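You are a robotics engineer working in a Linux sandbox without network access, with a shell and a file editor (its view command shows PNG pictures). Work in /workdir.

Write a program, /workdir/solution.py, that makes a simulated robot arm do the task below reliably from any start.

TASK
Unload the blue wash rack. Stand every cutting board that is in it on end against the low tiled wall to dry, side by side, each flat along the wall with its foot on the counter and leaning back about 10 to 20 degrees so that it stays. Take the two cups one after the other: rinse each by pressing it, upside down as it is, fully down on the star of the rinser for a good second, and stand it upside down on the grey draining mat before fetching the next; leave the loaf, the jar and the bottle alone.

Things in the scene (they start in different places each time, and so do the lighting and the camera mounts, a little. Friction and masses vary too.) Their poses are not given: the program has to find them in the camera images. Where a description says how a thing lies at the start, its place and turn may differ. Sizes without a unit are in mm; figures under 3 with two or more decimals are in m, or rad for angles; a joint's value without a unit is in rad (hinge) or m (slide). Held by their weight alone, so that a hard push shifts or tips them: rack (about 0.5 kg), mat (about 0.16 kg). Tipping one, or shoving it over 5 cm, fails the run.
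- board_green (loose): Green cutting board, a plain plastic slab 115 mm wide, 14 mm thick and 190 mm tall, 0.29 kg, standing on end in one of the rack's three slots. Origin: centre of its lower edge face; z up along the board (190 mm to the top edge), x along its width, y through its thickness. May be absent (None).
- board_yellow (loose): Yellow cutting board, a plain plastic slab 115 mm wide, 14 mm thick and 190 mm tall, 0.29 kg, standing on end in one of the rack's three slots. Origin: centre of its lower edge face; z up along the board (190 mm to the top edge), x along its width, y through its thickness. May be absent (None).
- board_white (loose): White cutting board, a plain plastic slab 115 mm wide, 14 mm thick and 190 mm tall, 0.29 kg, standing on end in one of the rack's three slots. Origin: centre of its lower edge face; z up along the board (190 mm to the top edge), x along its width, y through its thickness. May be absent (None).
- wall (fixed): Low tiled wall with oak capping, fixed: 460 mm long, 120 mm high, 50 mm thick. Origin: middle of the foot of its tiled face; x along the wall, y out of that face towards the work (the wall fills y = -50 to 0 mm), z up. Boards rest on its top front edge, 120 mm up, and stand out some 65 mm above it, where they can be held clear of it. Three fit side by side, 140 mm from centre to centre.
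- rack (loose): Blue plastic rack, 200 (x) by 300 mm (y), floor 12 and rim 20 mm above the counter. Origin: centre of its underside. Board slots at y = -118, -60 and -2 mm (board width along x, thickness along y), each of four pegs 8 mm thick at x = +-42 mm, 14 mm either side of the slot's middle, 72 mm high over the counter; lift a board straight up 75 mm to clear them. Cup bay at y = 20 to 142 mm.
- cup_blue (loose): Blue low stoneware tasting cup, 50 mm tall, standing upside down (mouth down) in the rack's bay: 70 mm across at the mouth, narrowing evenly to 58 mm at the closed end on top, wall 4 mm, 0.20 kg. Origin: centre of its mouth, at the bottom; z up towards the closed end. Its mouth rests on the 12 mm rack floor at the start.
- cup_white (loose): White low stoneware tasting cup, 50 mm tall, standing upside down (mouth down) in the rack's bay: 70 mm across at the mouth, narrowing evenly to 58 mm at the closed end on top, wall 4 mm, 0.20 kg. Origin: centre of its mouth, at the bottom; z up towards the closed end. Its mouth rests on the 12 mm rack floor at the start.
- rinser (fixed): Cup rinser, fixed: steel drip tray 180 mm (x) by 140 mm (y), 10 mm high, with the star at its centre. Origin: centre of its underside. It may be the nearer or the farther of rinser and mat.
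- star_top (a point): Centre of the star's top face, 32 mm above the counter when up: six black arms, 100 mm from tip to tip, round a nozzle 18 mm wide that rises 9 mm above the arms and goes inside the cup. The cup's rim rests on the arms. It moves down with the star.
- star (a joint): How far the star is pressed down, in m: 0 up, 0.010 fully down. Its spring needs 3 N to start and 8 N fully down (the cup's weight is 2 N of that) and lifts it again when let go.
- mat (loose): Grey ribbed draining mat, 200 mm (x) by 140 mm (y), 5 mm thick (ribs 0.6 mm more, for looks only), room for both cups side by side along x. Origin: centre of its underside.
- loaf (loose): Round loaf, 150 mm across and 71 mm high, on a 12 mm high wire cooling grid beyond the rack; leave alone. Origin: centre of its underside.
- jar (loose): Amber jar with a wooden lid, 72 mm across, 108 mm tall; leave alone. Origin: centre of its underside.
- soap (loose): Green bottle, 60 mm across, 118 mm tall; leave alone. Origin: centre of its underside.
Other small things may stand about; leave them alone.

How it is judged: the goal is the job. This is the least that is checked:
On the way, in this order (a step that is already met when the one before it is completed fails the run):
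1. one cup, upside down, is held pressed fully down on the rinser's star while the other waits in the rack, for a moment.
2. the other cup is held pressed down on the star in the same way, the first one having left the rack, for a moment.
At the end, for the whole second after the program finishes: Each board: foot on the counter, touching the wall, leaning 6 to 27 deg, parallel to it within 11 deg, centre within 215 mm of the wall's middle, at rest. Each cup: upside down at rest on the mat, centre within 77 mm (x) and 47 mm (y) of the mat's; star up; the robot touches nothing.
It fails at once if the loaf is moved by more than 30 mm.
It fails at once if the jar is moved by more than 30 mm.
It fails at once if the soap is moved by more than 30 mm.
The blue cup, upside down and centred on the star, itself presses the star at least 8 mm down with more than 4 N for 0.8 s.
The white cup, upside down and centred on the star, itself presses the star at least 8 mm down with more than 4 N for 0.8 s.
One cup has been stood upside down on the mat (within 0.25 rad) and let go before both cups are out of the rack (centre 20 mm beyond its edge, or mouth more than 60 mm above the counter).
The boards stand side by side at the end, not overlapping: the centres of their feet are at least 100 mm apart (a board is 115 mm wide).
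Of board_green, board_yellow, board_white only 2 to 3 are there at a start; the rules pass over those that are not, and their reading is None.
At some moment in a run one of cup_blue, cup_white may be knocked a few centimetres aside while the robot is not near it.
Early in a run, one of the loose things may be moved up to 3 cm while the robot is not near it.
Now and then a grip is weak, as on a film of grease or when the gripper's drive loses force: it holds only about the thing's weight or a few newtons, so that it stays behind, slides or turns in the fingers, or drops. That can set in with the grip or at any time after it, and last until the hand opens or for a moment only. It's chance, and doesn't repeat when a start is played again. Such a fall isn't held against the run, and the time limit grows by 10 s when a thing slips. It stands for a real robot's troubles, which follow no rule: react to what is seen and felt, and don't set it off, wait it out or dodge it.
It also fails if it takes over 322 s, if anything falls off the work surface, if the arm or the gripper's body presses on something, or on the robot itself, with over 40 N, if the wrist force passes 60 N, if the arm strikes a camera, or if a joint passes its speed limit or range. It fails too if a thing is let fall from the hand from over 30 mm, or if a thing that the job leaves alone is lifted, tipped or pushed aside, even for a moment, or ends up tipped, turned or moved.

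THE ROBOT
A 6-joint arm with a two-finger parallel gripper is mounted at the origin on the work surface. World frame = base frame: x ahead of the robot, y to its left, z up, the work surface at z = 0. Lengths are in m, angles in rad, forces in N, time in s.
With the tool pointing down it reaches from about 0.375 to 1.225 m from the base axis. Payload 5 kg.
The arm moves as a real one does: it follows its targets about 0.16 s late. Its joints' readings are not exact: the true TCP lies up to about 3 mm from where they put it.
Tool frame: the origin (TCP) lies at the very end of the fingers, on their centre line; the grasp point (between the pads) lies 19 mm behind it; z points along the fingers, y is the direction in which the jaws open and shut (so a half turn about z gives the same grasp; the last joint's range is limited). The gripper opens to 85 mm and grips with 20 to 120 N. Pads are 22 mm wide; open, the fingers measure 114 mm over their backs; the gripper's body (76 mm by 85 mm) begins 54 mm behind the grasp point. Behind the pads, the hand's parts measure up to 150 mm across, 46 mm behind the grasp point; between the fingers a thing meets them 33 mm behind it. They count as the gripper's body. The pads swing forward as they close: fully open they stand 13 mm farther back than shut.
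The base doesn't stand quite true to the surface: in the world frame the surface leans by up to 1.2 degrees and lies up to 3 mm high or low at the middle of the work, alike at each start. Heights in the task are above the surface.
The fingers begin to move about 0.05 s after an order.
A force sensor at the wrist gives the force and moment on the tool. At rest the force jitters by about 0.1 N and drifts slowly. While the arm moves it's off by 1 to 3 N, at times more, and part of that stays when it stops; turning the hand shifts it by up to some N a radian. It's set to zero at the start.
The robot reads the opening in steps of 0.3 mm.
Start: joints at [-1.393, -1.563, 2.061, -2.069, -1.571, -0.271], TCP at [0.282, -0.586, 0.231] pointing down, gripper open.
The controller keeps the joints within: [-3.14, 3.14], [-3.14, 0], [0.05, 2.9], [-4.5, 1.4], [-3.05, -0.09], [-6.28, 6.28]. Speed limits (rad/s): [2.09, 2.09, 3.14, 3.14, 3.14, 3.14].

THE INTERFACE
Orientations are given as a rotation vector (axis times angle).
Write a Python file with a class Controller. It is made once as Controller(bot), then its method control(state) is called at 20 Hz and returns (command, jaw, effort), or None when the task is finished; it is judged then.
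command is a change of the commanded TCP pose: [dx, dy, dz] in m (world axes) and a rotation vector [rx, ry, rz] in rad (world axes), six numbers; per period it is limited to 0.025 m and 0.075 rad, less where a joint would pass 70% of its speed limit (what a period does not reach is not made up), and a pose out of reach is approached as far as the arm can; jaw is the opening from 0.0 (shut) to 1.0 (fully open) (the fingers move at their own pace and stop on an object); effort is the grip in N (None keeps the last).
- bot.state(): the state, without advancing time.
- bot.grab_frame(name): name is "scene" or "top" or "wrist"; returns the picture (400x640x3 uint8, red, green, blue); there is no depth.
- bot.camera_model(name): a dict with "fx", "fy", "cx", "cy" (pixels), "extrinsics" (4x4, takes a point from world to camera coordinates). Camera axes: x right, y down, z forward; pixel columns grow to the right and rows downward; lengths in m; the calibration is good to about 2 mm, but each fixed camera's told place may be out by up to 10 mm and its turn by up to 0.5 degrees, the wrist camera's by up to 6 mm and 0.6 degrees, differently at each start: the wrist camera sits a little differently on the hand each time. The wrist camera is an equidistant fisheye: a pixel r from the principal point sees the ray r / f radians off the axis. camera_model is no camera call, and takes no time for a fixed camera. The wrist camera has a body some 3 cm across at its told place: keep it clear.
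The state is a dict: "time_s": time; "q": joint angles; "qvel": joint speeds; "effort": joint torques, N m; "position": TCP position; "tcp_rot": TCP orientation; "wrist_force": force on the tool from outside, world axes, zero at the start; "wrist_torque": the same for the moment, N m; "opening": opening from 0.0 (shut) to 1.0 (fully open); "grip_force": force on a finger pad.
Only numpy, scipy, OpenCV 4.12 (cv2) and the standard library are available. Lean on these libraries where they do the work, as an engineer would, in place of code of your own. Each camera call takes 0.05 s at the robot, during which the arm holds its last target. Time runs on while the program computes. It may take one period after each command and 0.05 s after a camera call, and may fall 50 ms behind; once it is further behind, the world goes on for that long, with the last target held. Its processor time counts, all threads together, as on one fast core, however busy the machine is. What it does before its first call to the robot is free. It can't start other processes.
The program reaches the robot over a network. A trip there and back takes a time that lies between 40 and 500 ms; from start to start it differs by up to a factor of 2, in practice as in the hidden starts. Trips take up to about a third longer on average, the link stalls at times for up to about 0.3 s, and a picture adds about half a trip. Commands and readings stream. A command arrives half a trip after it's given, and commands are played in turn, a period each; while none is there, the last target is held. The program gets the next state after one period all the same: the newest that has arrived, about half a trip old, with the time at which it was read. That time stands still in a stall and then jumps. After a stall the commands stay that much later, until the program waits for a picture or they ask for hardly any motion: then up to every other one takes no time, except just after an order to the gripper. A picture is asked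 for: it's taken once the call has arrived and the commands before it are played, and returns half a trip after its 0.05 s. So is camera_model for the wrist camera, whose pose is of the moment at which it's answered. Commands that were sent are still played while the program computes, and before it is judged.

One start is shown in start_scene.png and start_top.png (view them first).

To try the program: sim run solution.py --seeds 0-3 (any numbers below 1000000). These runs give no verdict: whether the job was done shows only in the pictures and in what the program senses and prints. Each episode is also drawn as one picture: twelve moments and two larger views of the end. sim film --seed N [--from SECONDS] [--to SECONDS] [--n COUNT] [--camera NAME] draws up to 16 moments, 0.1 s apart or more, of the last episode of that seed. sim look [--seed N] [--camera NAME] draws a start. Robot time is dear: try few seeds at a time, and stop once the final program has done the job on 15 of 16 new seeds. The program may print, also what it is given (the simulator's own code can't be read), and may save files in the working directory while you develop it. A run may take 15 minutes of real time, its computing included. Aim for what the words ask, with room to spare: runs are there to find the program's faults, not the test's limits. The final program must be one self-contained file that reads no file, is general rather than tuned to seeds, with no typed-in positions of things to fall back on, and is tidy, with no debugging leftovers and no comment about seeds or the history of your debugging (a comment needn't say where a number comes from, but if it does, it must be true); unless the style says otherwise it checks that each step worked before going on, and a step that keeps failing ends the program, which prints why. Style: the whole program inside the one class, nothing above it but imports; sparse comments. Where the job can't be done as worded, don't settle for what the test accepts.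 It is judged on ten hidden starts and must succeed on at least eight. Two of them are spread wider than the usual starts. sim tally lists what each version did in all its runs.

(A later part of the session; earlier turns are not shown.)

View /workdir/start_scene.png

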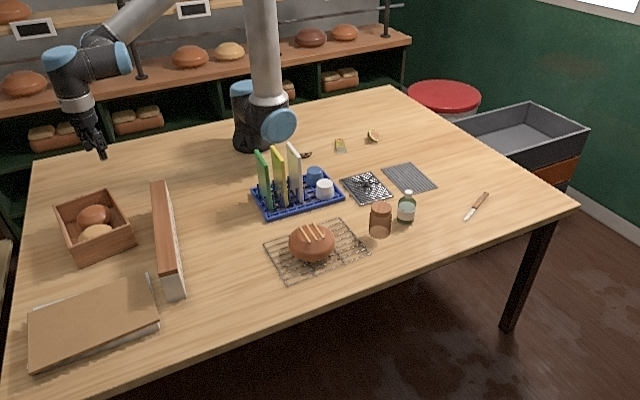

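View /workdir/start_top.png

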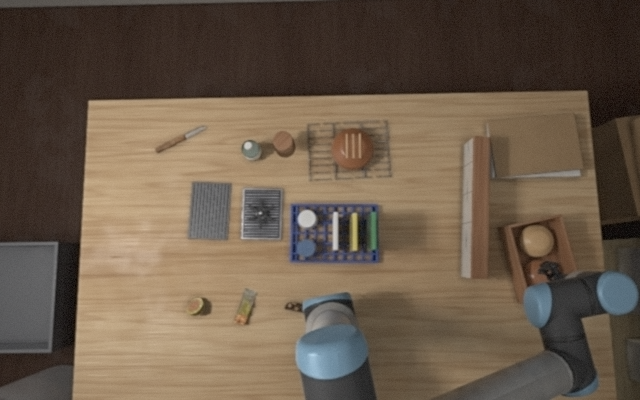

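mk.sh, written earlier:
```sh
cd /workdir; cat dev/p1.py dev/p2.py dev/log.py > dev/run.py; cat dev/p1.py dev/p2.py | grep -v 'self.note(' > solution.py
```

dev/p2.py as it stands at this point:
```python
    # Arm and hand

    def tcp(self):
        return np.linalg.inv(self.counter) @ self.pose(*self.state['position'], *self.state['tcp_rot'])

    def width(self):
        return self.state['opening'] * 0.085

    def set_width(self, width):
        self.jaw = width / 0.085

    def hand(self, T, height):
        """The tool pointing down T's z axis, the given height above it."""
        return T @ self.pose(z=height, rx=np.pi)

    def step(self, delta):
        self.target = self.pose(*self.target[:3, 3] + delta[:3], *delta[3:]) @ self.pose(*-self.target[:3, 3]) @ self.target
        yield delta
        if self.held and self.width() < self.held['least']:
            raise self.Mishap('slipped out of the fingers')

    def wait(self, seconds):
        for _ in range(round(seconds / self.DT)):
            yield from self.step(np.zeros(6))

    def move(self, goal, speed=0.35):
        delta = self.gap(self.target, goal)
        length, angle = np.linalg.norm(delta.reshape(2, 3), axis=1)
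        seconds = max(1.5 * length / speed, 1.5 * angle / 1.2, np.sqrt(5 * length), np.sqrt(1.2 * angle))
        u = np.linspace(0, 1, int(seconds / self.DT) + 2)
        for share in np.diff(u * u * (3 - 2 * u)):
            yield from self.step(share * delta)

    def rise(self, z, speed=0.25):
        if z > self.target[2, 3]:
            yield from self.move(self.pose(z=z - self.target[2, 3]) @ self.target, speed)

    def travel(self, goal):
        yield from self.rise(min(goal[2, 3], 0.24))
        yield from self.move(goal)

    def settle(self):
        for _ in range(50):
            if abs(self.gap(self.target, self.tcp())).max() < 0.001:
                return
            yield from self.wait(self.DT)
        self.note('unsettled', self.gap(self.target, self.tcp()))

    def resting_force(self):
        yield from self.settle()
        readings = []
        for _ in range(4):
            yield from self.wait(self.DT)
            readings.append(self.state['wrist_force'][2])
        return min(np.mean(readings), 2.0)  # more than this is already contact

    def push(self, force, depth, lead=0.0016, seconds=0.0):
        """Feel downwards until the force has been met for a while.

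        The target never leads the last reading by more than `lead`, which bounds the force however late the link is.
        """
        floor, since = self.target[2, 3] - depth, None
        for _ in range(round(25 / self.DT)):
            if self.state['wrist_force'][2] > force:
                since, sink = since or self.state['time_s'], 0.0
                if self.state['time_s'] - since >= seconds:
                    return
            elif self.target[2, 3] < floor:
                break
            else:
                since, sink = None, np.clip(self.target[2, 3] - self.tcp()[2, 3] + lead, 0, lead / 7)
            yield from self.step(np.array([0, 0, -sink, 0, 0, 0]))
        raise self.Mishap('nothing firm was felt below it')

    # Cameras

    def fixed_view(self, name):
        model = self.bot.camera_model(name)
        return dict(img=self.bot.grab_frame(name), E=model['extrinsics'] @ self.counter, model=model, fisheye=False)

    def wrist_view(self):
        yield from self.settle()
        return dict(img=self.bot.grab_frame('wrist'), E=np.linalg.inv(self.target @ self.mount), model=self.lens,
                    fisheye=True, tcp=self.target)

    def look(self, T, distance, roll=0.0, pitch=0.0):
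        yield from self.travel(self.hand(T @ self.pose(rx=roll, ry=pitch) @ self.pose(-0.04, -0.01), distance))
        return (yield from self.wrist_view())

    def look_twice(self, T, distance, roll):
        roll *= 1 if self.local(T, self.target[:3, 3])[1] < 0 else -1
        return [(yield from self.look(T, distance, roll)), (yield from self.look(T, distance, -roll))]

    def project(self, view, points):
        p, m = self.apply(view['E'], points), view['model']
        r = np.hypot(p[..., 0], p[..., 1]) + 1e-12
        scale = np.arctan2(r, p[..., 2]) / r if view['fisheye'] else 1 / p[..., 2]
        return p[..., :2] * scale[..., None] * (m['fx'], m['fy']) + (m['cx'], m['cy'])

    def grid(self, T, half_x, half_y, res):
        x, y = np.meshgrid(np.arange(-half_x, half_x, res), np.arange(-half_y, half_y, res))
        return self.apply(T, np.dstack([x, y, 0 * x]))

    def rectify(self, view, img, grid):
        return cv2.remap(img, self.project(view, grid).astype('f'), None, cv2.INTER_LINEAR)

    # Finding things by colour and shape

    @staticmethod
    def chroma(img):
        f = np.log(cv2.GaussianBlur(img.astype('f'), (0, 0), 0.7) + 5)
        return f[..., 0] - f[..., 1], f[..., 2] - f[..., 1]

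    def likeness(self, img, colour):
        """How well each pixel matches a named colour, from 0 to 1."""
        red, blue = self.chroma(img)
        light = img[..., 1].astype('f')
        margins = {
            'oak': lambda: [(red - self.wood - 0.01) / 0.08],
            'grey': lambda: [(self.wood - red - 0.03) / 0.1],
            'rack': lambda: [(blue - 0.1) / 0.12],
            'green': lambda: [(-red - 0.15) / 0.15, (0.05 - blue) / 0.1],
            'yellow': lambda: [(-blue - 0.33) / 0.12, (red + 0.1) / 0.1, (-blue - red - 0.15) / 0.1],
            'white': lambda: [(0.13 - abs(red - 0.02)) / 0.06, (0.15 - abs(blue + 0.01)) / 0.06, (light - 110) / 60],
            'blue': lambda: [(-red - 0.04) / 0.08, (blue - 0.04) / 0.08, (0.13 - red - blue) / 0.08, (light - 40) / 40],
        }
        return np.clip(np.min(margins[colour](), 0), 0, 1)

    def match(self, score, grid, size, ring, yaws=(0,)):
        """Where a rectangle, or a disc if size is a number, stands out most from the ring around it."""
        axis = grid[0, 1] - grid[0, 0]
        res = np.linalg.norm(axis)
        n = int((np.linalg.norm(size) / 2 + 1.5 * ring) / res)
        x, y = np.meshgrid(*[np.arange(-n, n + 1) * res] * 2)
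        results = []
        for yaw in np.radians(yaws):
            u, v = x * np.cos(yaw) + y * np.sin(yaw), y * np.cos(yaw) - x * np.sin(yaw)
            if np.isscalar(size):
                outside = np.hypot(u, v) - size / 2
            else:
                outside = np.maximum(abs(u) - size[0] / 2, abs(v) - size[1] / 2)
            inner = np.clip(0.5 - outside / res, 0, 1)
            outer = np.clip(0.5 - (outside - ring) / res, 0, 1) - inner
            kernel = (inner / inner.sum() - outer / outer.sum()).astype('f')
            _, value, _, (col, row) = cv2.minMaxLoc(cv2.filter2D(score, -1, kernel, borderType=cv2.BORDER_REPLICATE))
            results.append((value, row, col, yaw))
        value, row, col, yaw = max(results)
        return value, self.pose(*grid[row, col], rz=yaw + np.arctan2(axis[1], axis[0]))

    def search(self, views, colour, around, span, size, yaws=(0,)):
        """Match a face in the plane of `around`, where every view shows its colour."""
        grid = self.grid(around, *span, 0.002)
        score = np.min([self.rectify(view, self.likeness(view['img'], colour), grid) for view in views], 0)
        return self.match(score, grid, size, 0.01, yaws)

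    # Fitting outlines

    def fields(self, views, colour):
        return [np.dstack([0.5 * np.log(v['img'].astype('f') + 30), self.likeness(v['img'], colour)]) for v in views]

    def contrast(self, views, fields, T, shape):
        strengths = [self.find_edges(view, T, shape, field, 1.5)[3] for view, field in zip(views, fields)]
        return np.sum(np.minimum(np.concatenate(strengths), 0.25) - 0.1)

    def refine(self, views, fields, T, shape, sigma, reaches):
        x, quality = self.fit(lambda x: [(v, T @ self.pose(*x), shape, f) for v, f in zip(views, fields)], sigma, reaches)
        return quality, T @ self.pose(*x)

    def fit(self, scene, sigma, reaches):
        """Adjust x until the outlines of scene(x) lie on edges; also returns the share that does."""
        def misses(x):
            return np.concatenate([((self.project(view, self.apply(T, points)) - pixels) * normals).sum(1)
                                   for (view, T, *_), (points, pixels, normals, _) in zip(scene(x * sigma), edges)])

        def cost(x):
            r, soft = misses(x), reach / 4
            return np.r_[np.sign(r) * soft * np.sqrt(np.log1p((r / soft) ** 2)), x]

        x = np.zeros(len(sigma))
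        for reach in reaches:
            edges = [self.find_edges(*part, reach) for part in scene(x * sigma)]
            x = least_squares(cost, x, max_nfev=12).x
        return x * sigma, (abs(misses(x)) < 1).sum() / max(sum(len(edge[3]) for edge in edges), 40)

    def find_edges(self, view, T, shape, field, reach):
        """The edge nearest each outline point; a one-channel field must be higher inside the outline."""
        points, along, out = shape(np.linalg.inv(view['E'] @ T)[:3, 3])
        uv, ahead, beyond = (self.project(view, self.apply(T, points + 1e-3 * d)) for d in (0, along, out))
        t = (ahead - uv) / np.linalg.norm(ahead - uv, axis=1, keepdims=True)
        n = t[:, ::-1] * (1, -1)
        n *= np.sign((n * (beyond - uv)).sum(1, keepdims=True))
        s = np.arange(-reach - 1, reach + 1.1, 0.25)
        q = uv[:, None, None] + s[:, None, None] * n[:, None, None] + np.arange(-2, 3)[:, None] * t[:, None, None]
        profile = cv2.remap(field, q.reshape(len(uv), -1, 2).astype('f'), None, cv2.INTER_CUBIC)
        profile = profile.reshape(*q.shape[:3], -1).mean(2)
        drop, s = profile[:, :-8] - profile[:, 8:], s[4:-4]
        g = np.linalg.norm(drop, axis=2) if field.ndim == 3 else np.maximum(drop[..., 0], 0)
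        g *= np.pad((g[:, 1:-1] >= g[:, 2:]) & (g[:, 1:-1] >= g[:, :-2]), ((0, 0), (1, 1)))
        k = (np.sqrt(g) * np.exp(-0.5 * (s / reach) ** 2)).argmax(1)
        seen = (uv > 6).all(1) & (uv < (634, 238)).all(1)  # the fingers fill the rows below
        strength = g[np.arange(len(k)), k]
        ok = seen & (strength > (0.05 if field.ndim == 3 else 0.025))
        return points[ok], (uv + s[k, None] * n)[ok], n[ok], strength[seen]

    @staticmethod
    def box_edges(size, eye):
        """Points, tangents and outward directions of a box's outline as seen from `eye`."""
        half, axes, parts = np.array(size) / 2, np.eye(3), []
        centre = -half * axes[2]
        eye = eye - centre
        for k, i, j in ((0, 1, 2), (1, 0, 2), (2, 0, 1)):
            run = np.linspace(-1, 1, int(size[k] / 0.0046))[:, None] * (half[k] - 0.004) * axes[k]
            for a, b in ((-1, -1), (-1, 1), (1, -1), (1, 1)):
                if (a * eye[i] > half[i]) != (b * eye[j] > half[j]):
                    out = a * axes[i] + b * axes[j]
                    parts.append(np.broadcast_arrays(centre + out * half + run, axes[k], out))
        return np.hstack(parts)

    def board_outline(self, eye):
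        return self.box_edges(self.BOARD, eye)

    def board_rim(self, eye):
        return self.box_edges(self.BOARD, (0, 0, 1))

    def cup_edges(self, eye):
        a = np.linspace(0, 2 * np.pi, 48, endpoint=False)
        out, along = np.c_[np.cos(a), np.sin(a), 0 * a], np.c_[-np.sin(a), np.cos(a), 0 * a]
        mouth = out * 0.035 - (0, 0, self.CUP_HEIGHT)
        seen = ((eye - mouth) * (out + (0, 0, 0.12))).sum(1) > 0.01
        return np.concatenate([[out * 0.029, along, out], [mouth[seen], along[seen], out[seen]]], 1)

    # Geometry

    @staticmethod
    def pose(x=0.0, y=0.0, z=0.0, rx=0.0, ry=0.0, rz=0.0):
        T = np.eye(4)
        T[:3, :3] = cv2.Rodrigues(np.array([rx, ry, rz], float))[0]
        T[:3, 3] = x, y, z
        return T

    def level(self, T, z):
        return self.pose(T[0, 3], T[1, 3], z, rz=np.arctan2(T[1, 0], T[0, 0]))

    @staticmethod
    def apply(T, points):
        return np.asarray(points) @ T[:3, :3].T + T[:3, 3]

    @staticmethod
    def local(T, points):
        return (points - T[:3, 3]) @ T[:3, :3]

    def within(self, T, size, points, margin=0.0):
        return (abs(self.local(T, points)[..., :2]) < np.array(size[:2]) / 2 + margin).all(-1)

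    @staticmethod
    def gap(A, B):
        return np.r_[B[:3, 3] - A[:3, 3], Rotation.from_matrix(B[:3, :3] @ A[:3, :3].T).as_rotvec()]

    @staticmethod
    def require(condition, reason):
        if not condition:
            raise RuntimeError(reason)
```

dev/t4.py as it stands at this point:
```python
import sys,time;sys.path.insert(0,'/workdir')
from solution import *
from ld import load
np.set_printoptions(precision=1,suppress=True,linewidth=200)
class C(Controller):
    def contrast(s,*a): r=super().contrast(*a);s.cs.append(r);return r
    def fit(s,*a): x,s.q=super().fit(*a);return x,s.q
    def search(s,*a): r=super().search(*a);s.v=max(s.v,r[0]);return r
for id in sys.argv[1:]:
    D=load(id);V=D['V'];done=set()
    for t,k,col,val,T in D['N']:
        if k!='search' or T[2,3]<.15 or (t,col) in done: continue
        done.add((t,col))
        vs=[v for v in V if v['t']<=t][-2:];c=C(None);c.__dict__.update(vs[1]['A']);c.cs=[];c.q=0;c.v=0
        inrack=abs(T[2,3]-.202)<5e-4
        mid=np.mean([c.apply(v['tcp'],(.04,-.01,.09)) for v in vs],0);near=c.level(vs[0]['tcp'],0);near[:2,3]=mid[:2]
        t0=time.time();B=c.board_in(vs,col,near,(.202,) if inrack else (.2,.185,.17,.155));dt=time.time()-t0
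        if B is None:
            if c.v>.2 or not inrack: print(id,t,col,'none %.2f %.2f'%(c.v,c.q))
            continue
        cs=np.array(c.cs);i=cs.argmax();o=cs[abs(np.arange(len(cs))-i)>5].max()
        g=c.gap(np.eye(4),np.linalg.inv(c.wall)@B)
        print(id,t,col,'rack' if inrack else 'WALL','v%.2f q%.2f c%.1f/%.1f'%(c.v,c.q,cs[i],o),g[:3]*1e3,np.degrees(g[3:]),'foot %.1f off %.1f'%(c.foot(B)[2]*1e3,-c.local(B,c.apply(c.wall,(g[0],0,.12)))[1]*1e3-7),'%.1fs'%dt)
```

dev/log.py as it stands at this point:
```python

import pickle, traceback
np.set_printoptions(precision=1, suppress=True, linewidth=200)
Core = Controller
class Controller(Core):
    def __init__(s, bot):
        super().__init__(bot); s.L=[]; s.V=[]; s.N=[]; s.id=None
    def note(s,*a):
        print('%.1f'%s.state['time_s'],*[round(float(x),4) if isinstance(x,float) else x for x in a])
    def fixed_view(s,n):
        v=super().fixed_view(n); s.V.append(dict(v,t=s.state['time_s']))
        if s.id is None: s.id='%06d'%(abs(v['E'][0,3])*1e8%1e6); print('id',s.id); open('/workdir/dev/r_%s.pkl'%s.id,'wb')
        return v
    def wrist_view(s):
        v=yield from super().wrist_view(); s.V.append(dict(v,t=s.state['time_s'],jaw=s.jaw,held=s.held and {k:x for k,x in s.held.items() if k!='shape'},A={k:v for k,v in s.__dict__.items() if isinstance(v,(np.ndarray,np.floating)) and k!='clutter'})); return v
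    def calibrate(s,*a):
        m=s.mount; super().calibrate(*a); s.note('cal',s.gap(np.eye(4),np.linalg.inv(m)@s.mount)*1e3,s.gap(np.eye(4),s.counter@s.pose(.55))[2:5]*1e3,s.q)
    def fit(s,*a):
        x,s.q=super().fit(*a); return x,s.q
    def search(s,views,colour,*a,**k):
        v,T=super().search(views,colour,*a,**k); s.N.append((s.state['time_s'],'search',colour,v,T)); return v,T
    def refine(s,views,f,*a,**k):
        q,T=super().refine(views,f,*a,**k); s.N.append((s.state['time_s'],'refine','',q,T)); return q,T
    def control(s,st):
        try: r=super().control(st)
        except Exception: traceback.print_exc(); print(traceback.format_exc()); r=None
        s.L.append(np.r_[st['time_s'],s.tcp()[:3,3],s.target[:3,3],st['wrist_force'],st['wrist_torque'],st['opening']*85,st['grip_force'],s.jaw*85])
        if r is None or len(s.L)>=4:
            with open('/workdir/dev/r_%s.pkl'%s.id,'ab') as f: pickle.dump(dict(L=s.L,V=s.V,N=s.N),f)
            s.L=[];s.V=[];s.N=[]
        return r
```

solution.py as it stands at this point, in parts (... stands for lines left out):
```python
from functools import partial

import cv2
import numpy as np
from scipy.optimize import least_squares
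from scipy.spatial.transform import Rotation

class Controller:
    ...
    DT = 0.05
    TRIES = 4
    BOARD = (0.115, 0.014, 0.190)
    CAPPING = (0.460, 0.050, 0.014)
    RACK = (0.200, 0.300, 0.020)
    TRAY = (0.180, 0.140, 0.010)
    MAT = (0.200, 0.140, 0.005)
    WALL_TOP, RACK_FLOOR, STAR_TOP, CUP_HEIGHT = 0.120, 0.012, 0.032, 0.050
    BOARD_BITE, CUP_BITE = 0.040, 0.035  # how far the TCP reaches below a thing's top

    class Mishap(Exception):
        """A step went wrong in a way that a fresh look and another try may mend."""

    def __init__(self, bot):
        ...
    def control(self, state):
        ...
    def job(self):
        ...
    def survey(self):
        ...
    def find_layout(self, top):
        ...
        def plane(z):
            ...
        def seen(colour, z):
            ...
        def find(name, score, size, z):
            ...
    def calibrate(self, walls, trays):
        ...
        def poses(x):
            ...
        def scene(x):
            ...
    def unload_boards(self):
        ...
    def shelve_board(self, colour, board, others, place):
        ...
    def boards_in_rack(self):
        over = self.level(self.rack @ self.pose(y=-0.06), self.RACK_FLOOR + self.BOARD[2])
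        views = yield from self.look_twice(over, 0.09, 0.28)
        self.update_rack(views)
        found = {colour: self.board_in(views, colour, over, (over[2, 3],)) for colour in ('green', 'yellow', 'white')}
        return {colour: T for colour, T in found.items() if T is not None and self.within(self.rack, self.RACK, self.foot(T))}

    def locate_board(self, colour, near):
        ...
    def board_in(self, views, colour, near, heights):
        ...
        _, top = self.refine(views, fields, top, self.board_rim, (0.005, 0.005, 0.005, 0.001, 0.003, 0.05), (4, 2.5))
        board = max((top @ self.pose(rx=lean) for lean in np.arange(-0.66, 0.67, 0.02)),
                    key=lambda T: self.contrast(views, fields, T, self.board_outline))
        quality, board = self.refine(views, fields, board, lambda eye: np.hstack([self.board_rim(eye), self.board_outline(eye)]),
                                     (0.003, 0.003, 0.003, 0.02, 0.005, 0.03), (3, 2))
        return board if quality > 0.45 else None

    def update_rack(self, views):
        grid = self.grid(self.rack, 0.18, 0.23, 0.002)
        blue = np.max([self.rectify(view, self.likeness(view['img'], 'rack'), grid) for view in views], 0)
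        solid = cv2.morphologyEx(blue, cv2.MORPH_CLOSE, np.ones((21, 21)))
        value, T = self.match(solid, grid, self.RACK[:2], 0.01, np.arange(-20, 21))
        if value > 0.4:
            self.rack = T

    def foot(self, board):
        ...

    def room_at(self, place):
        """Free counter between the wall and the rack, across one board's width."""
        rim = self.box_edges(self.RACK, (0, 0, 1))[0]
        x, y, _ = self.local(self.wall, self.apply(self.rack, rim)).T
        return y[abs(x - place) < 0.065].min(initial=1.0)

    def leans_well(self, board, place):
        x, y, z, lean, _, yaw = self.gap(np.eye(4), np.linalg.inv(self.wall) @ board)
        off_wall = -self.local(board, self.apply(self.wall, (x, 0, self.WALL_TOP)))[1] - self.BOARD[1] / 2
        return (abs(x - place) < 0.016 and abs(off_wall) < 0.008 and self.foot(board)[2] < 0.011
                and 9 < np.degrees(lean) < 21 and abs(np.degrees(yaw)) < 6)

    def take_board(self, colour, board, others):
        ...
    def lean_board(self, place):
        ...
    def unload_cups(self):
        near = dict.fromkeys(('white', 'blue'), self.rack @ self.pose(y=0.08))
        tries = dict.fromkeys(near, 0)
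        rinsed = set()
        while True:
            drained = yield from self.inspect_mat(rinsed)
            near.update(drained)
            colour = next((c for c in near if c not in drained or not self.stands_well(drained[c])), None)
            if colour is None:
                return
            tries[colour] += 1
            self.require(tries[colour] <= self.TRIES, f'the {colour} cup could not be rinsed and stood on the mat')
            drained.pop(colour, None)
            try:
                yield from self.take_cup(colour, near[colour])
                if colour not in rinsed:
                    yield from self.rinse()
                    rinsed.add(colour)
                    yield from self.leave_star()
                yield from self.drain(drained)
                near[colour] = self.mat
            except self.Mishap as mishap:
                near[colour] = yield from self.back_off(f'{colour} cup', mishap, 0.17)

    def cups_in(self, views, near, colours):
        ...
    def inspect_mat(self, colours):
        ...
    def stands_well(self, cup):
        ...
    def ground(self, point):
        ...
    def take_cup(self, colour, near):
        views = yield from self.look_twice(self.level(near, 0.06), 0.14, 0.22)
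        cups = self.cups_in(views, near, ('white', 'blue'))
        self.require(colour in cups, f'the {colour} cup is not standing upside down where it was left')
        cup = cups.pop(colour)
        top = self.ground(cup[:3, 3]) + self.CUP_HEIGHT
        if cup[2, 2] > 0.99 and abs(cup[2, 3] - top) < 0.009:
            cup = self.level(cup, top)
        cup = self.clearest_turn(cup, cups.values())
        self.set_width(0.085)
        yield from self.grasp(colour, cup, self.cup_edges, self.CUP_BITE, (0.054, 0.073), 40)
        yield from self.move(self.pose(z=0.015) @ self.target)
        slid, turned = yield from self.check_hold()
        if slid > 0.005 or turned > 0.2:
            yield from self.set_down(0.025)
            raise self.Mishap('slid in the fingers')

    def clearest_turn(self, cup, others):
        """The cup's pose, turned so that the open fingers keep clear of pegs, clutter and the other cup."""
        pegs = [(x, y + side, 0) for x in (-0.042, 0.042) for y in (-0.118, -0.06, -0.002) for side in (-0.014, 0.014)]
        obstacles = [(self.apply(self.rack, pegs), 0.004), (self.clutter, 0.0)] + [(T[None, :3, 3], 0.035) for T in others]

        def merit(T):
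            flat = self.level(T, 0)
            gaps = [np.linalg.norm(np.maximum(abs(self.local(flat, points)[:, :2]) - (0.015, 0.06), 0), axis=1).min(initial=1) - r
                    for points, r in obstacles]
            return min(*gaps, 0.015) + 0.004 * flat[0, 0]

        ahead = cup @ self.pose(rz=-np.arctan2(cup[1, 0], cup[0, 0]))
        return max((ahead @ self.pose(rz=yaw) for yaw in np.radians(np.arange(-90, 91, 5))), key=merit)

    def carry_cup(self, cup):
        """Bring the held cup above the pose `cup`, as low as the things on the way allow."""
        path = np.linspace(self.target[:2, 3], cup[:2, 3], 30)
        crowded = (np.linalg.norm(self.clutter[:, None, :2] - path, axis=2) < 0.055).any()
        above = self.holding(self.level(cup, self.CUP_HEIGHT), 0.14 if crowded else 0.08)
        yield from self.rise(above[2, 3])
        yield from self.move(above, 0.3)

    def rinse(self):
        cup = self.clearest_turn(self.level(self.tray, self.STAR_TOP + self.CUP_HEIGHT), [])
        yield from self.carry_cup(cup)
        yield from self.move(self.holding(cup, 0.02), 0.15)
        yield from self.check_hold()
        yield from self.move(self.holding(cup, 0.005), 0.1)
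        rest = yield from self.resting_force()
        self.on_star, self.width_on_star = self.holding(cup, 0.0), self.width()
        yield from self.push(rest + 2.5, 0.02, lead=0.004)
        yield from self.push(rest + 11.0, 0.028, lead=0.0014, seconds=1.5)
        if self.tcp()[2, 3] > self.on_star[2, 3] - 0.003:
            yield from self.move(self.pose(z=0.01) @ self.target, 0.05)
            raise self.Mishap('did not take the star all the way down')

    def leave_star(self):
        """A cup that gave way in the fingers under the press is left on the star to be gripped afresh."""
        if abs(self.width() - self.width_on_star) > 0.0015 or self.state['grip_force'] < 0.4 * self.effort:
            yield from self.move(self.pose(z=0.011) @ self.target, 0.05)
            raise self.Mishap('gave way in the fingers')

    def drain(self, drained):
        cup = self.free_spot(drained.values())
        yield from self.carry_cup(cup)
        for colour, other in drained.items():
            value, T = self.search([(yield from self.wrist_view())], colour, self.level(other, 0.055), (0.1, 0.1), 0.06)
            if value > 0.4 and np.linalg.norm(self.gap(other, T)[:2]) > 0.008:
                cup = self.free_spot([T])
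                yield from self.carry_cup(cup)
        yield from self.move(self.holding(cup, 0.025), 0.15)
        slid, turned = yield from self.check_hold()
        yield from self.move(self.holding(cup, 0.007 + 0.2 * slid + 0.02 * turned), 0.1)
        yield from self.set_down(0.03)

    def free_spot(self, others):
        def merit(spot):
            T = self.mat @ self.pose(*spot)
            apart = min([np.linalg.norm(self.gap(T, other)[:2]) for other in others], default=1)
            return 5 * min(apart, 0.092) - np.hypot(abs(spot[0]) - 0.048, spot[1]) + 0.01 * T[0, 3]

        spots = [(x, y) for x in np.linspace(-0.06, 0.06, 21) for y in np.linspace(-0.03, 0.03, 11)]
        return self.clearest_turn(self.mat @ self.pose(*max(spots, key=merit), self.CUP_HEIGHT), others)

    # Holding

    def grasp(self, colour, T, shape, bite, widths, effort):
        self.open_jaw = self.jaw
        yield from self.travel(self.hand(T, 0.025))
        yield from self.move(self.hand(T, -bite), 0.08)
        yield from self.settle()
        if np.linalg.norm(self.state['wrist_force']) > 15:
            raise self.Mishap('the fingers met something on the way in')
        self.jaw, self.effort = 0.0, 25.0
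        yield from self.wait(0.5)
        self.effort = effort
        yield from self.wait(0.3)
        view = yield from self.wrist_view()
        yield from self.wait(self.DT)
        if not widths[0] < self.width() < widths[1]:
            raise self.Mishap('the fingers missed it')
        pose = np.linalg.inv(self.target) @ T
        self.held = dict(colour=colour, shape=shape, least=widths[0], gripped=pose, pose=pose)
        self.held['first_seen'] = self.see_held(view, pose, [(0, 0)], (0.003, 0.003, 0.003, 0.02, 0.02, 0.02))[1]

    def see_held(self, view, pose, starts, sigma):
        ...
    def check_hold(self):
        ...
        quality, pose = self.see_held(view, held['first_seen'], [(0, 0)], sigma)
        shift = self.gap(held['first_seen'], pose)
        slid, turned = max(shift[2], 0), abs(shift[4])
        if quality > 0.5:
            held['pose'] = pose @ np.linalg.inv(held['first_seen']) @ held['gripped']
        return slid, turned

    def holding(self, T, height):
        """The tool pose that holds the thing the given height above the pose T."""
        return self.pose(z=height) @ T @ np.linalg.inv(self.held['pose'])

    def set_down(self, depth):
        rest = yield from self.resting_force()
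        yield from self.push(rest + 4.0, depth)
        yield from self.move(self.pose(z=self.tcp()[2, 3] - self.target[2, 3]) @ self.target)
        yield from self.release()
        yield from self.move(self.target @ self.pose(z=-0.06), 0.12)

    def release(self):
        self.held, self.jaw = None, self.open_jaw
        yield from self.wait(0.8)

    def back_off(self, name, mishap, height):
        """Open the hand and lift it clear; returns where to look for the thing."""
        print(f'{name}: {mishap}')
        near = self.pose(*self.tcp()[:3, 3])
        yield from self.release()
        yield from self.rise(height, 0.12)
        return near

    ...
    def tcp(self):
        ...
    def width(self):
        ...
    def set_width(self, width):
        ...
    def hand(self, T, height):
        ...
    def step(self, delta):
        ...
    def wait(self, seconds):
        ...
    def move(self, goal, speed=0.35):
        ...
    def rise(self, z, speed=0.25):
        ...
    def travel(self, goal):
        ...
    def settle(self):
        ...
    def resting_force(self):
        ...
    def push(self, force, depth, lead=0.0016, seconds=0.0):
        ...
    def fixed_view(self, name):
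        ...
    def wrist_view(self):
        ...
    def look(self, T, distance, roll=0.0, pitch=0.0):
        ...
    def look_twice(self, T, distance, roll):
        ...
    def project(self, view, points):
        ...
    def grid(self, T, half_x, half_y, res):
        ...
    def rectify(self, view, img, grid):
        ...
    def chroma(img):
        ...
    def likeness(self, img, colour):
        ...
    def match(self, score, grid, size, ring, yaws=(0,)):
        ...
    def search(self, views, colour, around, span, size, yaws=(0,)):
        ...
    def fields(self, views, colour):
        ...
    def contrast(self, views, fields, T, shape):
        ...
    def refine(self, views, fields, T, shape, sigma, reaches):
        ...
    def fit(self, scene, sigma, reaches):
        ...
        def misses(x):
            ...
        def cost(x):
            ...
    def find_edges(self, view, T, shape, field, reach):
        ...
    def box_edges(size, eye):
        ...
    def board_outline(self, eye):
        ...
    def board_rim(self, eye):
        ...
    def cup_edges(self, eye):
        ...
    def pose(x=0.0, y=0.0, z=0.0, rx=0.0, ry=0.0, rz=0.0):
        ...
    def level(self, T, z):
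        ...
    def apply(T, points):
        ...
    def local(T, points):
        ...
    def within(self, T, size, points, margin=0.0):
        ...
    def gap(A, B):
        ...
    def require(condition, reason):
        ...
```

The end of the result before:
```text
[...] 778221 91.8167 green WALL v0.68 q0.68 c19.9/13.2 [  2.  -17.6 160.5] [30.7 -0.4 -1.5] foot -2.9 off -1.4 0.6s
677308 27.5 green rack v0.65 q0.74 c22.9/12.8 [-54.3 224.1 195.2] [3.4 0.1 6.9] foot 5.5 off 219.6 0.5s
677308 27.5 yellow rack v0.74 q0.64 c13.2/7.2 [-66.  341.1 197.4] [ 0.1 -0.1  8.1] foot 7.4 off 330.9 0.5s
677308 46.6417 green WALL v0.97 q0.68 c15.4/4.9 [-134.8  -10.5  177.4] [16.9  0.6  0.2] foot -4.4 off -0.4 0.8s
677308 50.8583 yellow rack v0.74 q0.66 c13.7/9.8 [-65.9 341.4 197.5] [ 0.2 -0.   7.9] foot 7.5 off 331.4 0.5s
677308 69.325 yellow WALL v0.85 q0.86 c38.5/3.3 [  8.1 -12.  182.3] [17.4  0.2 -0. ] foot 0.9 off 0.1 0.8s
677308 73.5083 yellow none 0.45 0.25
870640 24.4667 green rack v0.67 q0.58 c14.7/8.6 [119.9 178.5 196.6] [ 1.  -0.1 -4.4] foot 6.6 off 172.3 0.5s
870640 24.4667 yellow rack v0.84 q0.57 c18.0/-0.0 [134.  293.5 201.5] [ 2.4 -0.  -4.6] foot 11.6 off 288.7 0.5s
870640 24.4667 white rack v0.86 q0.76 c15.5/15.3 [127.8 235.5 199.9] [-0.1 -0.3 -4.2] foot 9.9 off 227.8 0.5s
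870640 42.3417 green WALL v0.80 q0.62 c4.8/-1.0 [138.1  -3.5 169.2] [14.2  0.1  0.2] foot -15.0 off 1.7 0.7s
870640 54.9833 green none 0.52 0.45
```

```bash
cd /workdir; python3 - <<'E'
s=open('dev/p1.py').read()
a=s.index("        found = {colour: self.board_in");b=s.index("    def update_rack")
s=s[:a]+'''        found = {colour: self.board_in(views, colour, over, 0.1) for colour in ('green', 'yellow', 'white')}
        return {colour: T for colour, T in found.items() if T is not None and self.within(self.rack, self.RACK, self.foot(T))}

    def locate_board(self, colour, near):
        views = yield from self.look_twice(self.level(near, 0.19), 0.1, 0.32)
        board = self.board_in(views, colour, near, 0.66)
        self.require(board is not None, f'the {colour} board is not standing where it can be gripped')
        return board

    def board_in(self, views, colour, near, most_lean):
        """A board standing on its foot: each lean sets the top face's height, and the outline picks among them."""
        @cache
        def top_at(z):
            return self.search(views, colour, self.level(near, z), (0.14, 0.14), self.BOARD[:2], np.arange(-36, 37, 3))

        def evidence(T):
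            face = self.grid(T @ self.pose(z=-0.1, rx=np.pi / 2), 0.05, 0.085, 0.003)
            see_through = np.mean([self.rectify(view, blue, face) for view, blue in zip(views, rack)])
            return self.contrast(views, fields, T, self.board_edges) - 150 * see_through

        guesses = []
        for lean in np.arange(-most_lean, most_lean + 0.01, 0.02):
            for ground in (0.0, self.RACK_FLOOR):
                value, top = top_at(0.004 * round((ground + self.BOARD[2] * np.cos(lean)) / 0.004))
                T = top @ self.pose(rx=lean)
                if value > 0.35 and self.ground(self.foot(T)) == ground:
                    guesses.append(T)
        if not guesses:
            return None
        fields, rack = self.fields(views, colour), [self.likeness(view['img'], 'rack') for view in views]
        quality, board = self.refine(views, fields, max(guesses, key=evidence), self.board_edges,
                                     (0.003, 0.003, 0.0005, 0.02, 0.003, 0.03), (3, 2))
        return board if quality > 0.4 else None

'''+s[b:]
s=s.replace("import partial","import cache, partial")
open('dev/p1.py','w').write(s)
s=open('dev/p2.py').read()
a=s.index("    def board_outline(");b=s.index("    def cup_edges(")
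s=s[:a]+'''    def board_edges(self, eye):
        return np.hstack([self.box_edges(self.BOARD, eye), self.box_edges(self.BOARD, (0, 0, 1))])

'''+s[b:]
s=s.replace("field, 1.5)[3]","field, 2.5)[3]")
open('dev/p2.py','w').write(s)
s=open('dev/t4.py').read()
s=s.replace("(.202,) if inrack else (.2,.185,.17,.155)",".66").replace(".max()",".max(initial=0)").replace("'%.1fs'%dt","'%.1fs'%dt,c.local(c.rack,B[:3,3])[:2]*1e3 if inrack else ''").replace("        t0=","        if inrack: c.update_rack(vs)\n        t0=")
open('dev/t4.py','w').write(s)
E
sh dev/mk.sh; python3 dev/t4.py 546364 778221 677308 870640
```

```text
546364 26.0083 green rack v0.89 q0.56 c26.7/10.2 [  2.3 203.8 198.9] [-2.3  0.  -4.7] foot 9.0 off 192.8 1.0s [ -12.  -117.7]
546364 26.0083 yellow rack v0.86 q0.59 c34.9/34.6 [ 15.1 256.6 199.1] [ 1.1 -0.1 -4. ] foot 9.1 off 250.6 1.0s [ -3.3 -64.1]
546364 43.0583 green WALL v0.93 q0.68 c28.5/11.1 [137.   -9.1 183. ] [14.6  0.1 -0. ] foot -0.9 off 0.1 0.9s 
546364 47.65 yellow rack v0.88 q0.60 c36.0/33.0 [ 15.6 259.1 199.4] [ 0.4 -0.  -4.2] foot 9.4 off 251.9 1.0s [ -3.  -59.6]
546364 64.7833 yellow WALL v0.87 q0.69 c40.5/27.9 [  3.1 -12.6 179.3] [17.3 -0.2 -0.5] foot -2.1 off -1.4 1.0s 
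546364 68.375 green none 0.22 0.00
546364 68.375 yellow none 0.41 0.00
778221 23.275 green rack v0.89 q0.55 c34.8/32.6 [ 95.6 173.3 199.4] [ 0.2 -0.1 -1.3] foot 9.4 off 166.6 0.9s [-13.3 -60.3]
778221 23.275 white rack v0.87 q0.73 c45.2/39.9 [109.8 114.2 200.5] [ 4.7  0.1 -1.5] foot 11.1 off 113.4 0.9s [   2.6 -119.1]
778221 38.975 white WALL v0.95 q0.96 c54.6/24.8 [134.7  -8.9 184.2] [14.2 -0.2 -0.2] foot -0.0 off 0.1 1.0s 
778221 42.3333 green rack v0.90 q0.58 c36.5/30.6 [ 97.3 173.4 199. ] [ 0.2  0.1 -1.4] foot 9.0 off 166.6 0.9s [-11.6 -60.3]
778221 42.3333 white none 0.34 0.00
778221 59.725 green WALL v0.92 q0.65 c36.3/25.1 [  3.2  -9.7 182.6] [12.9  0.  -0.4] foot -2.6 off -2.5 0.9s 
778221 68.7417 green WALL v0.76 q0.47 c12.3/1.6 [  4.1 -15.7 159.3] [31.6 -0.4  3.4] foot -2.6 off 0.2 0.8s 
778221 80.3 green WALL v0.68 q0.69 c27.6/15.0 [  2.5 -18.5 158.7] [32.1 -0.8  0.1] foot -2.1 off -2.1 1.0s 
778221 91.8167 green WALL v0.69 q0.69 c27.2/17.4 [  1.7 -18.  159.3] [32.1 -0.7 -0.5] foot -1.6 off -1.3 0.9s 
677308 27.5 green rack v0.92 q0.65 c31.9/26.5 [-56.1 224.  198.7] [-0.2  0.   7.2] foot 8.7 off 215.0 0.9s [   4.8 -119.8]
677308 27.5 yellow rack v0.86 q0.59 c36.1/27.0 [-65.9 339.7 199. ] [0.6 0.1 6.8] foot 9.0 off 331.2 0.9s [ 8.4 -3.8]
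677308 46.6417 green WALL v0.96 q0.50 c33.7/10.3 [-134.6  -11.8  183.2] [13.  -0.1  0.8] foot -1.9 off -4.3 0.9s 
677308 50.8583 yellow rack v0.90 q0.59 c40.8/30.9 [-65.9 340.5 199.7] [0.1 0.1 6.4] foot 9.7 off 331.6 0.9s [ 8.5 -3. ]
677308 69.325 yellow WALL v0.91 q0.86 c53.9/16.0 [  7.8 -11.8 181.1] [17.4 -0.  -0.1] foot -0.2 off 0.0 0.9s 
677308 73.5083 yellow none 0.46 0.11
870640 24.4667 green rack v0.86 q0.56 c31.0/18.4 [120.7 178.9 198.6] [ 0.9  0.  -4.5] foot 8.6 off 172.5 0.9s [ -13.3 -116.4]
870640 24.4667 yellow rack v0.89 q0.56 c40.1/22.4 [133.8 293.4 200.2] [ 2.5 -0.  -4.7] foot 10.3 off 288.6 0.9s [-7.9 -1.3]
870640 24.4667 white rack v0.91 q0.73 c42.6/30.9 [127.9 235.6 200. ] [-0.1 -0.2 -4.3] foot 10.0 off 227.7 0.9s [ -9.9 -59.3]
870640 42.3417 green WALL v0.91 q0.55 c33.7/29.8 [141.8  -7.  183.5] [14.9 -0.1 -0. ] foot -0.1 off 2.6 0.9s 
870640 54.9833 green none 0.53 0.32
```

```bash
cd /workdir; python3 - <<'E'
s=open('dev/p1.py').read()
def rep(a,b,new):
    global s
    i=s.index(a);j=s.index(b,i) if b else len(s);s=s[:i]+new+s[j:]
rep("    def leans_well","    # Cups",'''    def off_wall(self, board):
        """The gap from a board's back to the wall's top edge, and the length of board above that edge."""
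        x = self.local(self.wall, board[:3, 3])[0]
        _, y, z = self.local(board, self.apply(self.wall, (x, 0, self.WALL_TOP)))
        return -y - self.BOARD[1] / 2, -z

    def leans_well(self, board, place):
        x, _, _, lean, _, yaw = self.gap(np.eye(4), np.linalg.inv(self.wall) @ board)
        self.note('placed', np.array([x - place, self.off_wall(board)[0], self.foot(board)[2]]) * 1e3, np.degrees([lean, yaw]), self.q)
        return (abs(x - place) < 0.018 and abs(self.off_wall(board)[0]) < 0.009 and self.ground(self.foot(board)) == 0
                and 8.5 < np.degrees(lean) < 22 and abs(np.degrees(yaw)) < 6)

    def take_board(self, colour, board, others):
        in_slot = abs(self.local(self.rack, board[:3, 3])[1] - np.array(self.SLOTS)).min() < 0.008
        if in_slot and board[2, 2] > 0.99:
            board = self.level(board, self.RACK_FLOOR + self.BOARD[2])
        bite = self.BOARD_BITE
        gap, free = self.off_wall(board)
        if gap < 0.03:
            bite = np.clip(free - 0.04 * np.tan(np.arccos(board[2, 2])) - 0.008, 0.012, bite)
        spacing = min([abs(self.local(board, T[:3, 3])[1]) for T in others], default=1)
        opening = np.clip(spacing - self.BOARD[1], 0.026, 0.044)
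        yield from self.grasp(board, bite, opening, widths=(0.010, 0.019), effort=60)
        start, before = self.target, self.held_end()
        yield from self.move(self.pose(z=0.042) @ start)
        yield from self.settle()
        change = abs(self.held_end() - before).max()
        self.note('lifted', change, self.state['wrist_force'], self.state['grip_force'])
        if change > 0.2 or self.grip_is_weak():
            yield from self.set_down(0.055)
            raise self.Mishap('slid in the fingers')
        yield from self.move(self.pose(z=0.1) @ start, 0.2)

    def held_end(self):
        """Tint at the far end of the held board's top edge: the background shows there once it has slid."""
        top = self.target @ self.held['pose']
        patch = self.grid(top @ self.pose(-0.048), 0.004, 0.003, 0.001)
        view = self.wrist_view()
        return np.array([self.rectify(view, tint, patch).mean() for tint in self.chroma(view['img'])])

    def lean_board(self, place):
        out = np.clip(self.room_at(place) - self.BOARD[1] - 0.006, 0.023, 0.031)
        lean = np.arctan2(out - 0.005, self.WALL_TOP)  # stops just short of the wall and settles on it when let go
        board = self.wall @ self.pose(place, out, rx=lean) @ self.pose(0, self.BOARD[1] / 2, self.BOARD[2])
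        self.note('room', self.room_at(place))
        yield from self.move(self.holding(board, 0.105), 0.3)
        yield from self.move(self.holding(board, 0.042), 0.2)
        yield from self.set_down(0.06)

''')
s=s.replace("                    yield from self.leave_star()\n","")
rep("        cup = self.clearest_turn(cup, cups.values())","    def clearest_turn",'''        cup = self.clearest_turn(cup, cups.values())
        yield from self.grasp(cup, self.CUP_BITE, self.STROKE, widths=(0.054, 0.073), effort=40)
        yield from self.move(self.pose(z=0.015) @ self.target)
        yield from self.settle()
        if not self.cup_is_firm():
            yield from self.set_down(0.025)
            raise self.Mishap('slid in the fingers')

    def cup_slide(self):
        """How far the cup has slid down: the jaws follow its taper."""
        return (self.held['width'] - self.width()) / 0.24

    def cup_is_firm(self):
        return abs(self.cup_slide()) < 0.005 and not self.grip_is_weak()

''')
s=s.replace("for y in (-0.118, -0.06, -0.002) for","for y in self.SLOTS for")
s=s.replace("    WALL_TOP, RACK","    SLOTS = (-0.118, -0.060, -0.002)\n    WALL_TOP, RACK").replace("    TRIES = 4\n","    TRIES = 4\n    STROKE = 0.085\n")
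rep("    def rinse(","    def free_spot",'''    def rinse(self):
        cup = self.clearest_turn(self.level(self.tray, self.STAR_TOP + self.CUP_HEIGHT), [])
        yield from self.carry_cup(cup)
        yield from self.move(self.holding(cup, 0.026), 0.15)
        rest = yield from self.resting_force()
        yield from self.push(rest + 2.5, 0.045, lead=0.0045)
        star_up = self.tcp()[2, 3]
        try:
            if not self.cup_is_firm():
                raise self.Mishap('slid in the fingers')
            yield from self.push(rest + 11.0, 0.014, lead=0.0014, seconds=1.5)
            self.note('star', (star_up - self.holding(cup, 0)[2, 3]) * 1e3, (star_up - self.tcp()[2, 3]) * 1e3, self.state['wrist_force'][2] - rest, self.cup_slide())
            if not (0.005 < star_up - self.tcp()[2, 3] and self.cup_is_firm()):
                raise self.Mishap('did not take the star all the way down')
        except self.Mishap:
            yield from self.rise(star_up, 0.04)
            raise

    def drain(self, drained):
        cup = self.free_spot(drained.values())
        yield from self.carry_cup(cup)
        for colour, other in drained.items():
            yield from self.settle()
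            value, T = self.search([self.wrist_view()], colour, self.level(other, cup[2, 3]), (0.1, 0.1), 0.06)
            self.note('other', value, self.gap(other, T)[:2] * 1e3)
            if value > 0.4 and np.linalg.norm(self.gap(other, T)[:2]) > 0.008:
                cup = self.free_spot([T])
                yield from self.carry_cup(cup)
        yield from self.move(self.holding(cup, 0.038), 0.15)
        yield from self.settle()
        if self.cup_is_firm():
            yield from self.move(self.holding(cup, 0.012), 0.1)
        yield from self.set_down(0.055)

''')
rep("    def grasp(","    def holding",'''    def grasp(self, T, bite, opening, widths, effort):
        self.jaw = self.open_jaw = opening / self.STROKE
        yield from self.travel(self.hand(T, 0.025))
        yield from self.move(self.hand(T, -bite), 0.08)
        yield from self.settle()
        if np.linalg.norm(self.state['wrist_force']) > 15:
            raise self.Mishap('the fingers met something on the way in')
        self.jaw, self.effort = 0.0, 25.0
        yield from self.wait(0.4)
        self.effort = effort
        yield from self.wait_until(lambda: self.state['grip_force'] > 0.8 * effort, 1.5)
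        yield from self.wait(0.15)
        self.note('grip', self.width(), self.state['grip_force'], self.state['wrist_force'])
        if not widths[0] < self.width() < widths[1]:
            raise self.Mishap('the fingers missed it')
        self.held = dict(pose=np.linalg.inv(self.target) @ T, width=self.width(), least=widths[0])

    def grip_is_weak(self):
        return self.state['grip_force'] < 0.4 * self.effort

''')
s=s.replace('''        yield from self.wait(0.8)
''','''        yield from self.wait_until(lambda: self.state['opening'] > self.jaw - 0.03, 2.0)
        yield from self.wait(0.15)
''')
s=s.replace('''        yield from self.release()
        yield from self.rise(height, 0.12)''','''        yield from self.release()
        yield from self.rise(height)''')
s=s.replace('''        yield from self.release()
        yield from self.move(self.target @ self.pose(z=-0.06), 0.12)
''','''        yield from self.release()
''').replace('''self.jaw - 0.03, 2.0)
        yield from self.wait(0.15)
''','''self.jaw - 0.03, 2.0)
        yield from self.move(self.target @ self.pose(z=-0.06), 0.12)
''')
open('dev/p1.py','w').write(s)
s=open('dev/p2.py').read()
rep("    def set_width","    def hand(","")
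s=s.replace("['opening'] * 0.085","['opening'] * self.STROKE")
rep("    def settle(","    def resting_force",'''    def wait_until(self, condition, seconds):
        for _ in range(round(seconds / self.DT)):
            if condition():
                return
            yield from self.wait(self.DT)
        self.note('timeout', self.gap(self.target, self.tcp()) * 1e3)

    def settle(self):
        yield from self.wait_until(lambda: abs(self.gap(self.target, self.tcp())).max() < 0.001, 2.0)

''')
s=s.replace('''    def wrist_view(self):
        yield from self.settle()
''','''    def wrist_view(self):
''').replace("        return (yield from self.wrist_view())","        yield from self.settle()\n        return self.wrist_view()")
s=s.replace("lead=0.0016","lead=0.002")
open('dev/p2.py','w').write(s)
E
sed -i 's/v=yield from super().wrist_view()/v=super().wrist_view()/' dev/log.py; sh dev/mk.sh; time sim run dev/run.py --seeds 8-11
```

```text
seed 8: ran (66.79 s, 4.95 s of it while the program computed)
  peaks (forces smoothed over 0.04 s; joint_speed as a share of its limit): {'wrist_N': 29.23, 'joint_speed': 0.47}
  printed:
    id 870640
    19.1 cal [ 0.2 -0.6  0.1  2.2 -0.3  1.8] [  2.2  10.4 -14.6] 0.9876
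    28.7 grip 0.0133 59.9829 [ 3.4 -0.4  0.8]
    29.9 lifted 0.06499943 [ 2.9 -0.4 -2.3] 59.748
    30.6 room 0.1399
    40.4 set down after 40.8557
    45.4 placed [  2.5 -32.    1.1] [-18.8   0.1] 0.6057
    49.8 grip 0.0287 54.6948 [ 0.9 25.8 15.2]
    green board: the fingers missed it
    49.8 MISHAP
    54.2 placed [-3.1 18.6  0.7] [36.2 -1.9] 0.4356
    59.2 timeout [ 0.2 -0.5  0.3 -1.  -0.6 -0.1]
    59.4 grip -0.0 2.7041 [ 3.3 -4.8  1.9]
    green board: the fingers missed it
    59.4 MISHAP
    Stopped: the green board is not standing where it can be gripped
seed 9: ran (151.96 s, 7.09 s of it while the program computed)
  peaks (forces smoothed over 0.04 s; joint_speed as a share of its limit): {'wrist_N': 26.95, 'joint_speed': 0.48}
  printed:
    id 728022
    19.9 cal [-2.8  2.9 -0.8  0.6 -0.9  1.1] [  4.6   9.9 -16.2] 0.888
    29.1 grip 0.0133 60.1706 [0.1 1.4 0.9]
    30.3 lifted 0.024720598 [-0.3  1.7 -3.1] 59.7596
    31.1 room 0.1693
    41.5 set down after 41.3921
    46.4 placed [ 1.6 -0.9 -1.5] [15.1  0. ] 0.8505
    54.9 grip 0.0136 16.41 [-0.3  1.4 -0.2]
    yellow board: slipped out of the fingers
    55.9 MISHAP
    60.5 placed [-59.7 256.1   8.8] [0.1 3.7] 0.5954
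    64.8 grip 0.0133 59.9015 [0.1 1.4 1.1]
    66.0 lifted 0.028793871 [-0.8  1.6 -2.7] 59.5335
    67.0 room 0.1726
    76.8 set down after 37.9657
    81.7 placed [-0.1 -1.1 -0.3] [14.3  0.1] 0.7139
    93.8 cup white -0.2516 0.8763
    97.3 grip 0.061 40.4134 [-4.2  1.9 13.9]
    98.0 crowded False
    107.9 star 0.9679 10.0109 22.9495 0.0012
    107.9 crowded False
    114.9 set down after 15.8408
    119.7 on mat [47.8  0.6 44.6] 0.9998
    123.0 cup blue -6.5932 0.7979
    126.6 grip 0.061 40.6159 [-3.6  1.1 12.8]
    127.4 crowded False
    137.7 star 1.0025 10.3268 22.8433 0.0012
    137.7 crowded False
    139.8 other 0.6421 [-2.  -0.2]
    145.2 set down after 16.2871
    150.1 on mat [47.9  0.6 44.7] 0.9999
    150.1 on mat [-46.8   0.8  39.4] 0.9975
    Done: the boards lean on the wall and the rinsed cups stand on the mat.
seed 10: ran (239.0 s, 10.32 s of it while the program computed)
  peaks (forces smoothed over 0.04 s; joint_speed as a share of its limit): {'wrist_N': 26.25, 'joint_speed': 0.51}
  printed:
    id 796578
    20.9 cal [ 3.4  0.3 -4.   4.4  3.2  1.6] [  4.1   9.7 -15.7] 0.918
    30.9 grip 0.0133 59.5549 [ 1.  -1.3  1.1]
    32.3 lifted 0.014494605 [ 0.6 -1.4 -3. ] 59.037
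    33.3 room 0.1074
    44.7 set down after 40.8813
    50.2 placed [  4.1 -32.6  -2.3] [-18.1  -0.3] 0.6031
    54.9 grip 0.0323 51.5661 [ 0.6 21.8 12.1]
    green board: the fingers missed it
    54.9 MISHAP
    59.7 placed [2.9 8.2 0.5] [32.6  0.3] 0.4356
    63.8 grip 0.0116 61.1232 [ 0.1 -2.9  2.2]
    green board: slipped out of the fingers
    64.8 MISHAP
    70.0 placed [ 4.9  8.7 -1.2] [34.6  1.7] 0.5438
    74.5 grip 0.0122 63.0388 [ 0.6 -2.3  2.4]
    76.0 lifted 0.016641617 [ 0.5 -0.5 -3.5] 62.1673
    76.9 room 0.1074
    88.9 set down after 44.7153
    93.7 placed [-0.9  0.6  1.2] [16.3 -0.2] 0.6289
    103.1 grip 0.0133 59.433 [ 1.4 -1.4  1. ]
    104.5 lifted 0.02495689 [ 0.6 -1.3 -2.5] 58.9257
    105.4 room 0.0894
    117.3 set down after 41.3384
    122.8 placed [0.1 1.1 0. ] [16.1 -0.3] 0.7451
    132.1 grip 0.0133 58.9702 [ 1.4 -1.5  0.7]
    133.7 lifted 0.06696851 [ 0.6 -1.4 -2.9] 58.4623
    134.7 room 0.0882
    147.3 set down after 41.746
    152.9 placed [ 2.1 -1.4  0.7] [14.6 -0.3] 0.6856
    168.0 cup white -0.8013 1.2055
    172.0 grip 0.061 40.2316 [-3.6 -0.2 15.3]
    172.8 crowded False
    183.1 star 1.3479 10.2898 22.5135 0.0012
    183.1 crowded False
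    190.6 set down after 15.2974
    195.9 on mat [46.6  0.2 43.8] 0.9994
    200.6 cup blue -10.8916 2.512
    204.5 grip 0.0635 40.5507 [-3.  -0.9 15. ]
    205.3 crowded False
    217.2 star -8.9424 10.864 20.4447 0.0012
    217.2 crowded False
    219.9 other 0.6621 [-2.   0.2]
    228.5 set down after 25.6817
    233.8 on mat [46.7  0.3 43.8] 0.9995
    Stopped: the blue cup is not standing upside down where it was left
seed 11: ran (110.99 s, 7.67 s of it while the program computed)
  peaks (forces smoothed over 0.04 s; joint_speed as a share of its limit): {'wrist_N': 41.97, 'joint_speed': 0.51}
  printed:
    id 648922
    18.9 cal [-2.8 -2.7 -2.3  3.1 -3.5  1. ] [  2.3  12.3 -11.1] 0.9699
    27.7 grip 0.0133 58.9109 [1.4 0.1 0.9]
    29.0 lifted 0.029747546 [ 1.1  0.2 -2.2] 58.4821
    29.8 room 0.1362
    40.7 set down after 42.1071
    45.7 placed [1.6 0.1 0.5] [15.3  0.1] 0.7582
    54.6 grip 0.0133 59.8892 [1.  0.2 1.1]
    55.9 lifted 0.014670402 [ 0.8  0.5 -2.4] 59.6338
    56.7 room 0.1346
    67.1 set down after 40.6545
    72.0 placed [0.  0.1 0.8] [14.1  0.4] 0.732
    80.7 grip 0.0133 59.4062 [1.3 0.1 1.1]
    82.0 lifted 0.036300585 [ 0.9  0.2 -2.4] 59.1131
    82.8 room 0.1358
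    93.0 set down after 39.2477
    97.9 placed [  0.2 -34.    2.5] [-19.7  -0.2] 0.5722
    103.5 timeout [ 0.3  0.1  0.3 -0.1 -0.6  0.2]
    103.7 grip 0.0003 8.4445 [1.7 4.6 4.1]
    green board: the fingers missed it
    103.7 MISHAP
    Stopped: the green board is not standing where it can be gripped
seed 8 drawn, picture: /workdir/pics/film_24_8.png
seed 9 drawn, picture: /workdir/pics/film_24_9.png
seed 10 drawn, picture: /workdir/pics/film_24_10.png
seed 11 drawn, picture: /workdir/pics/film_24_11.png
4 run

real	5m25.221s
user	0m0.021s
sys	0m0.009s
```

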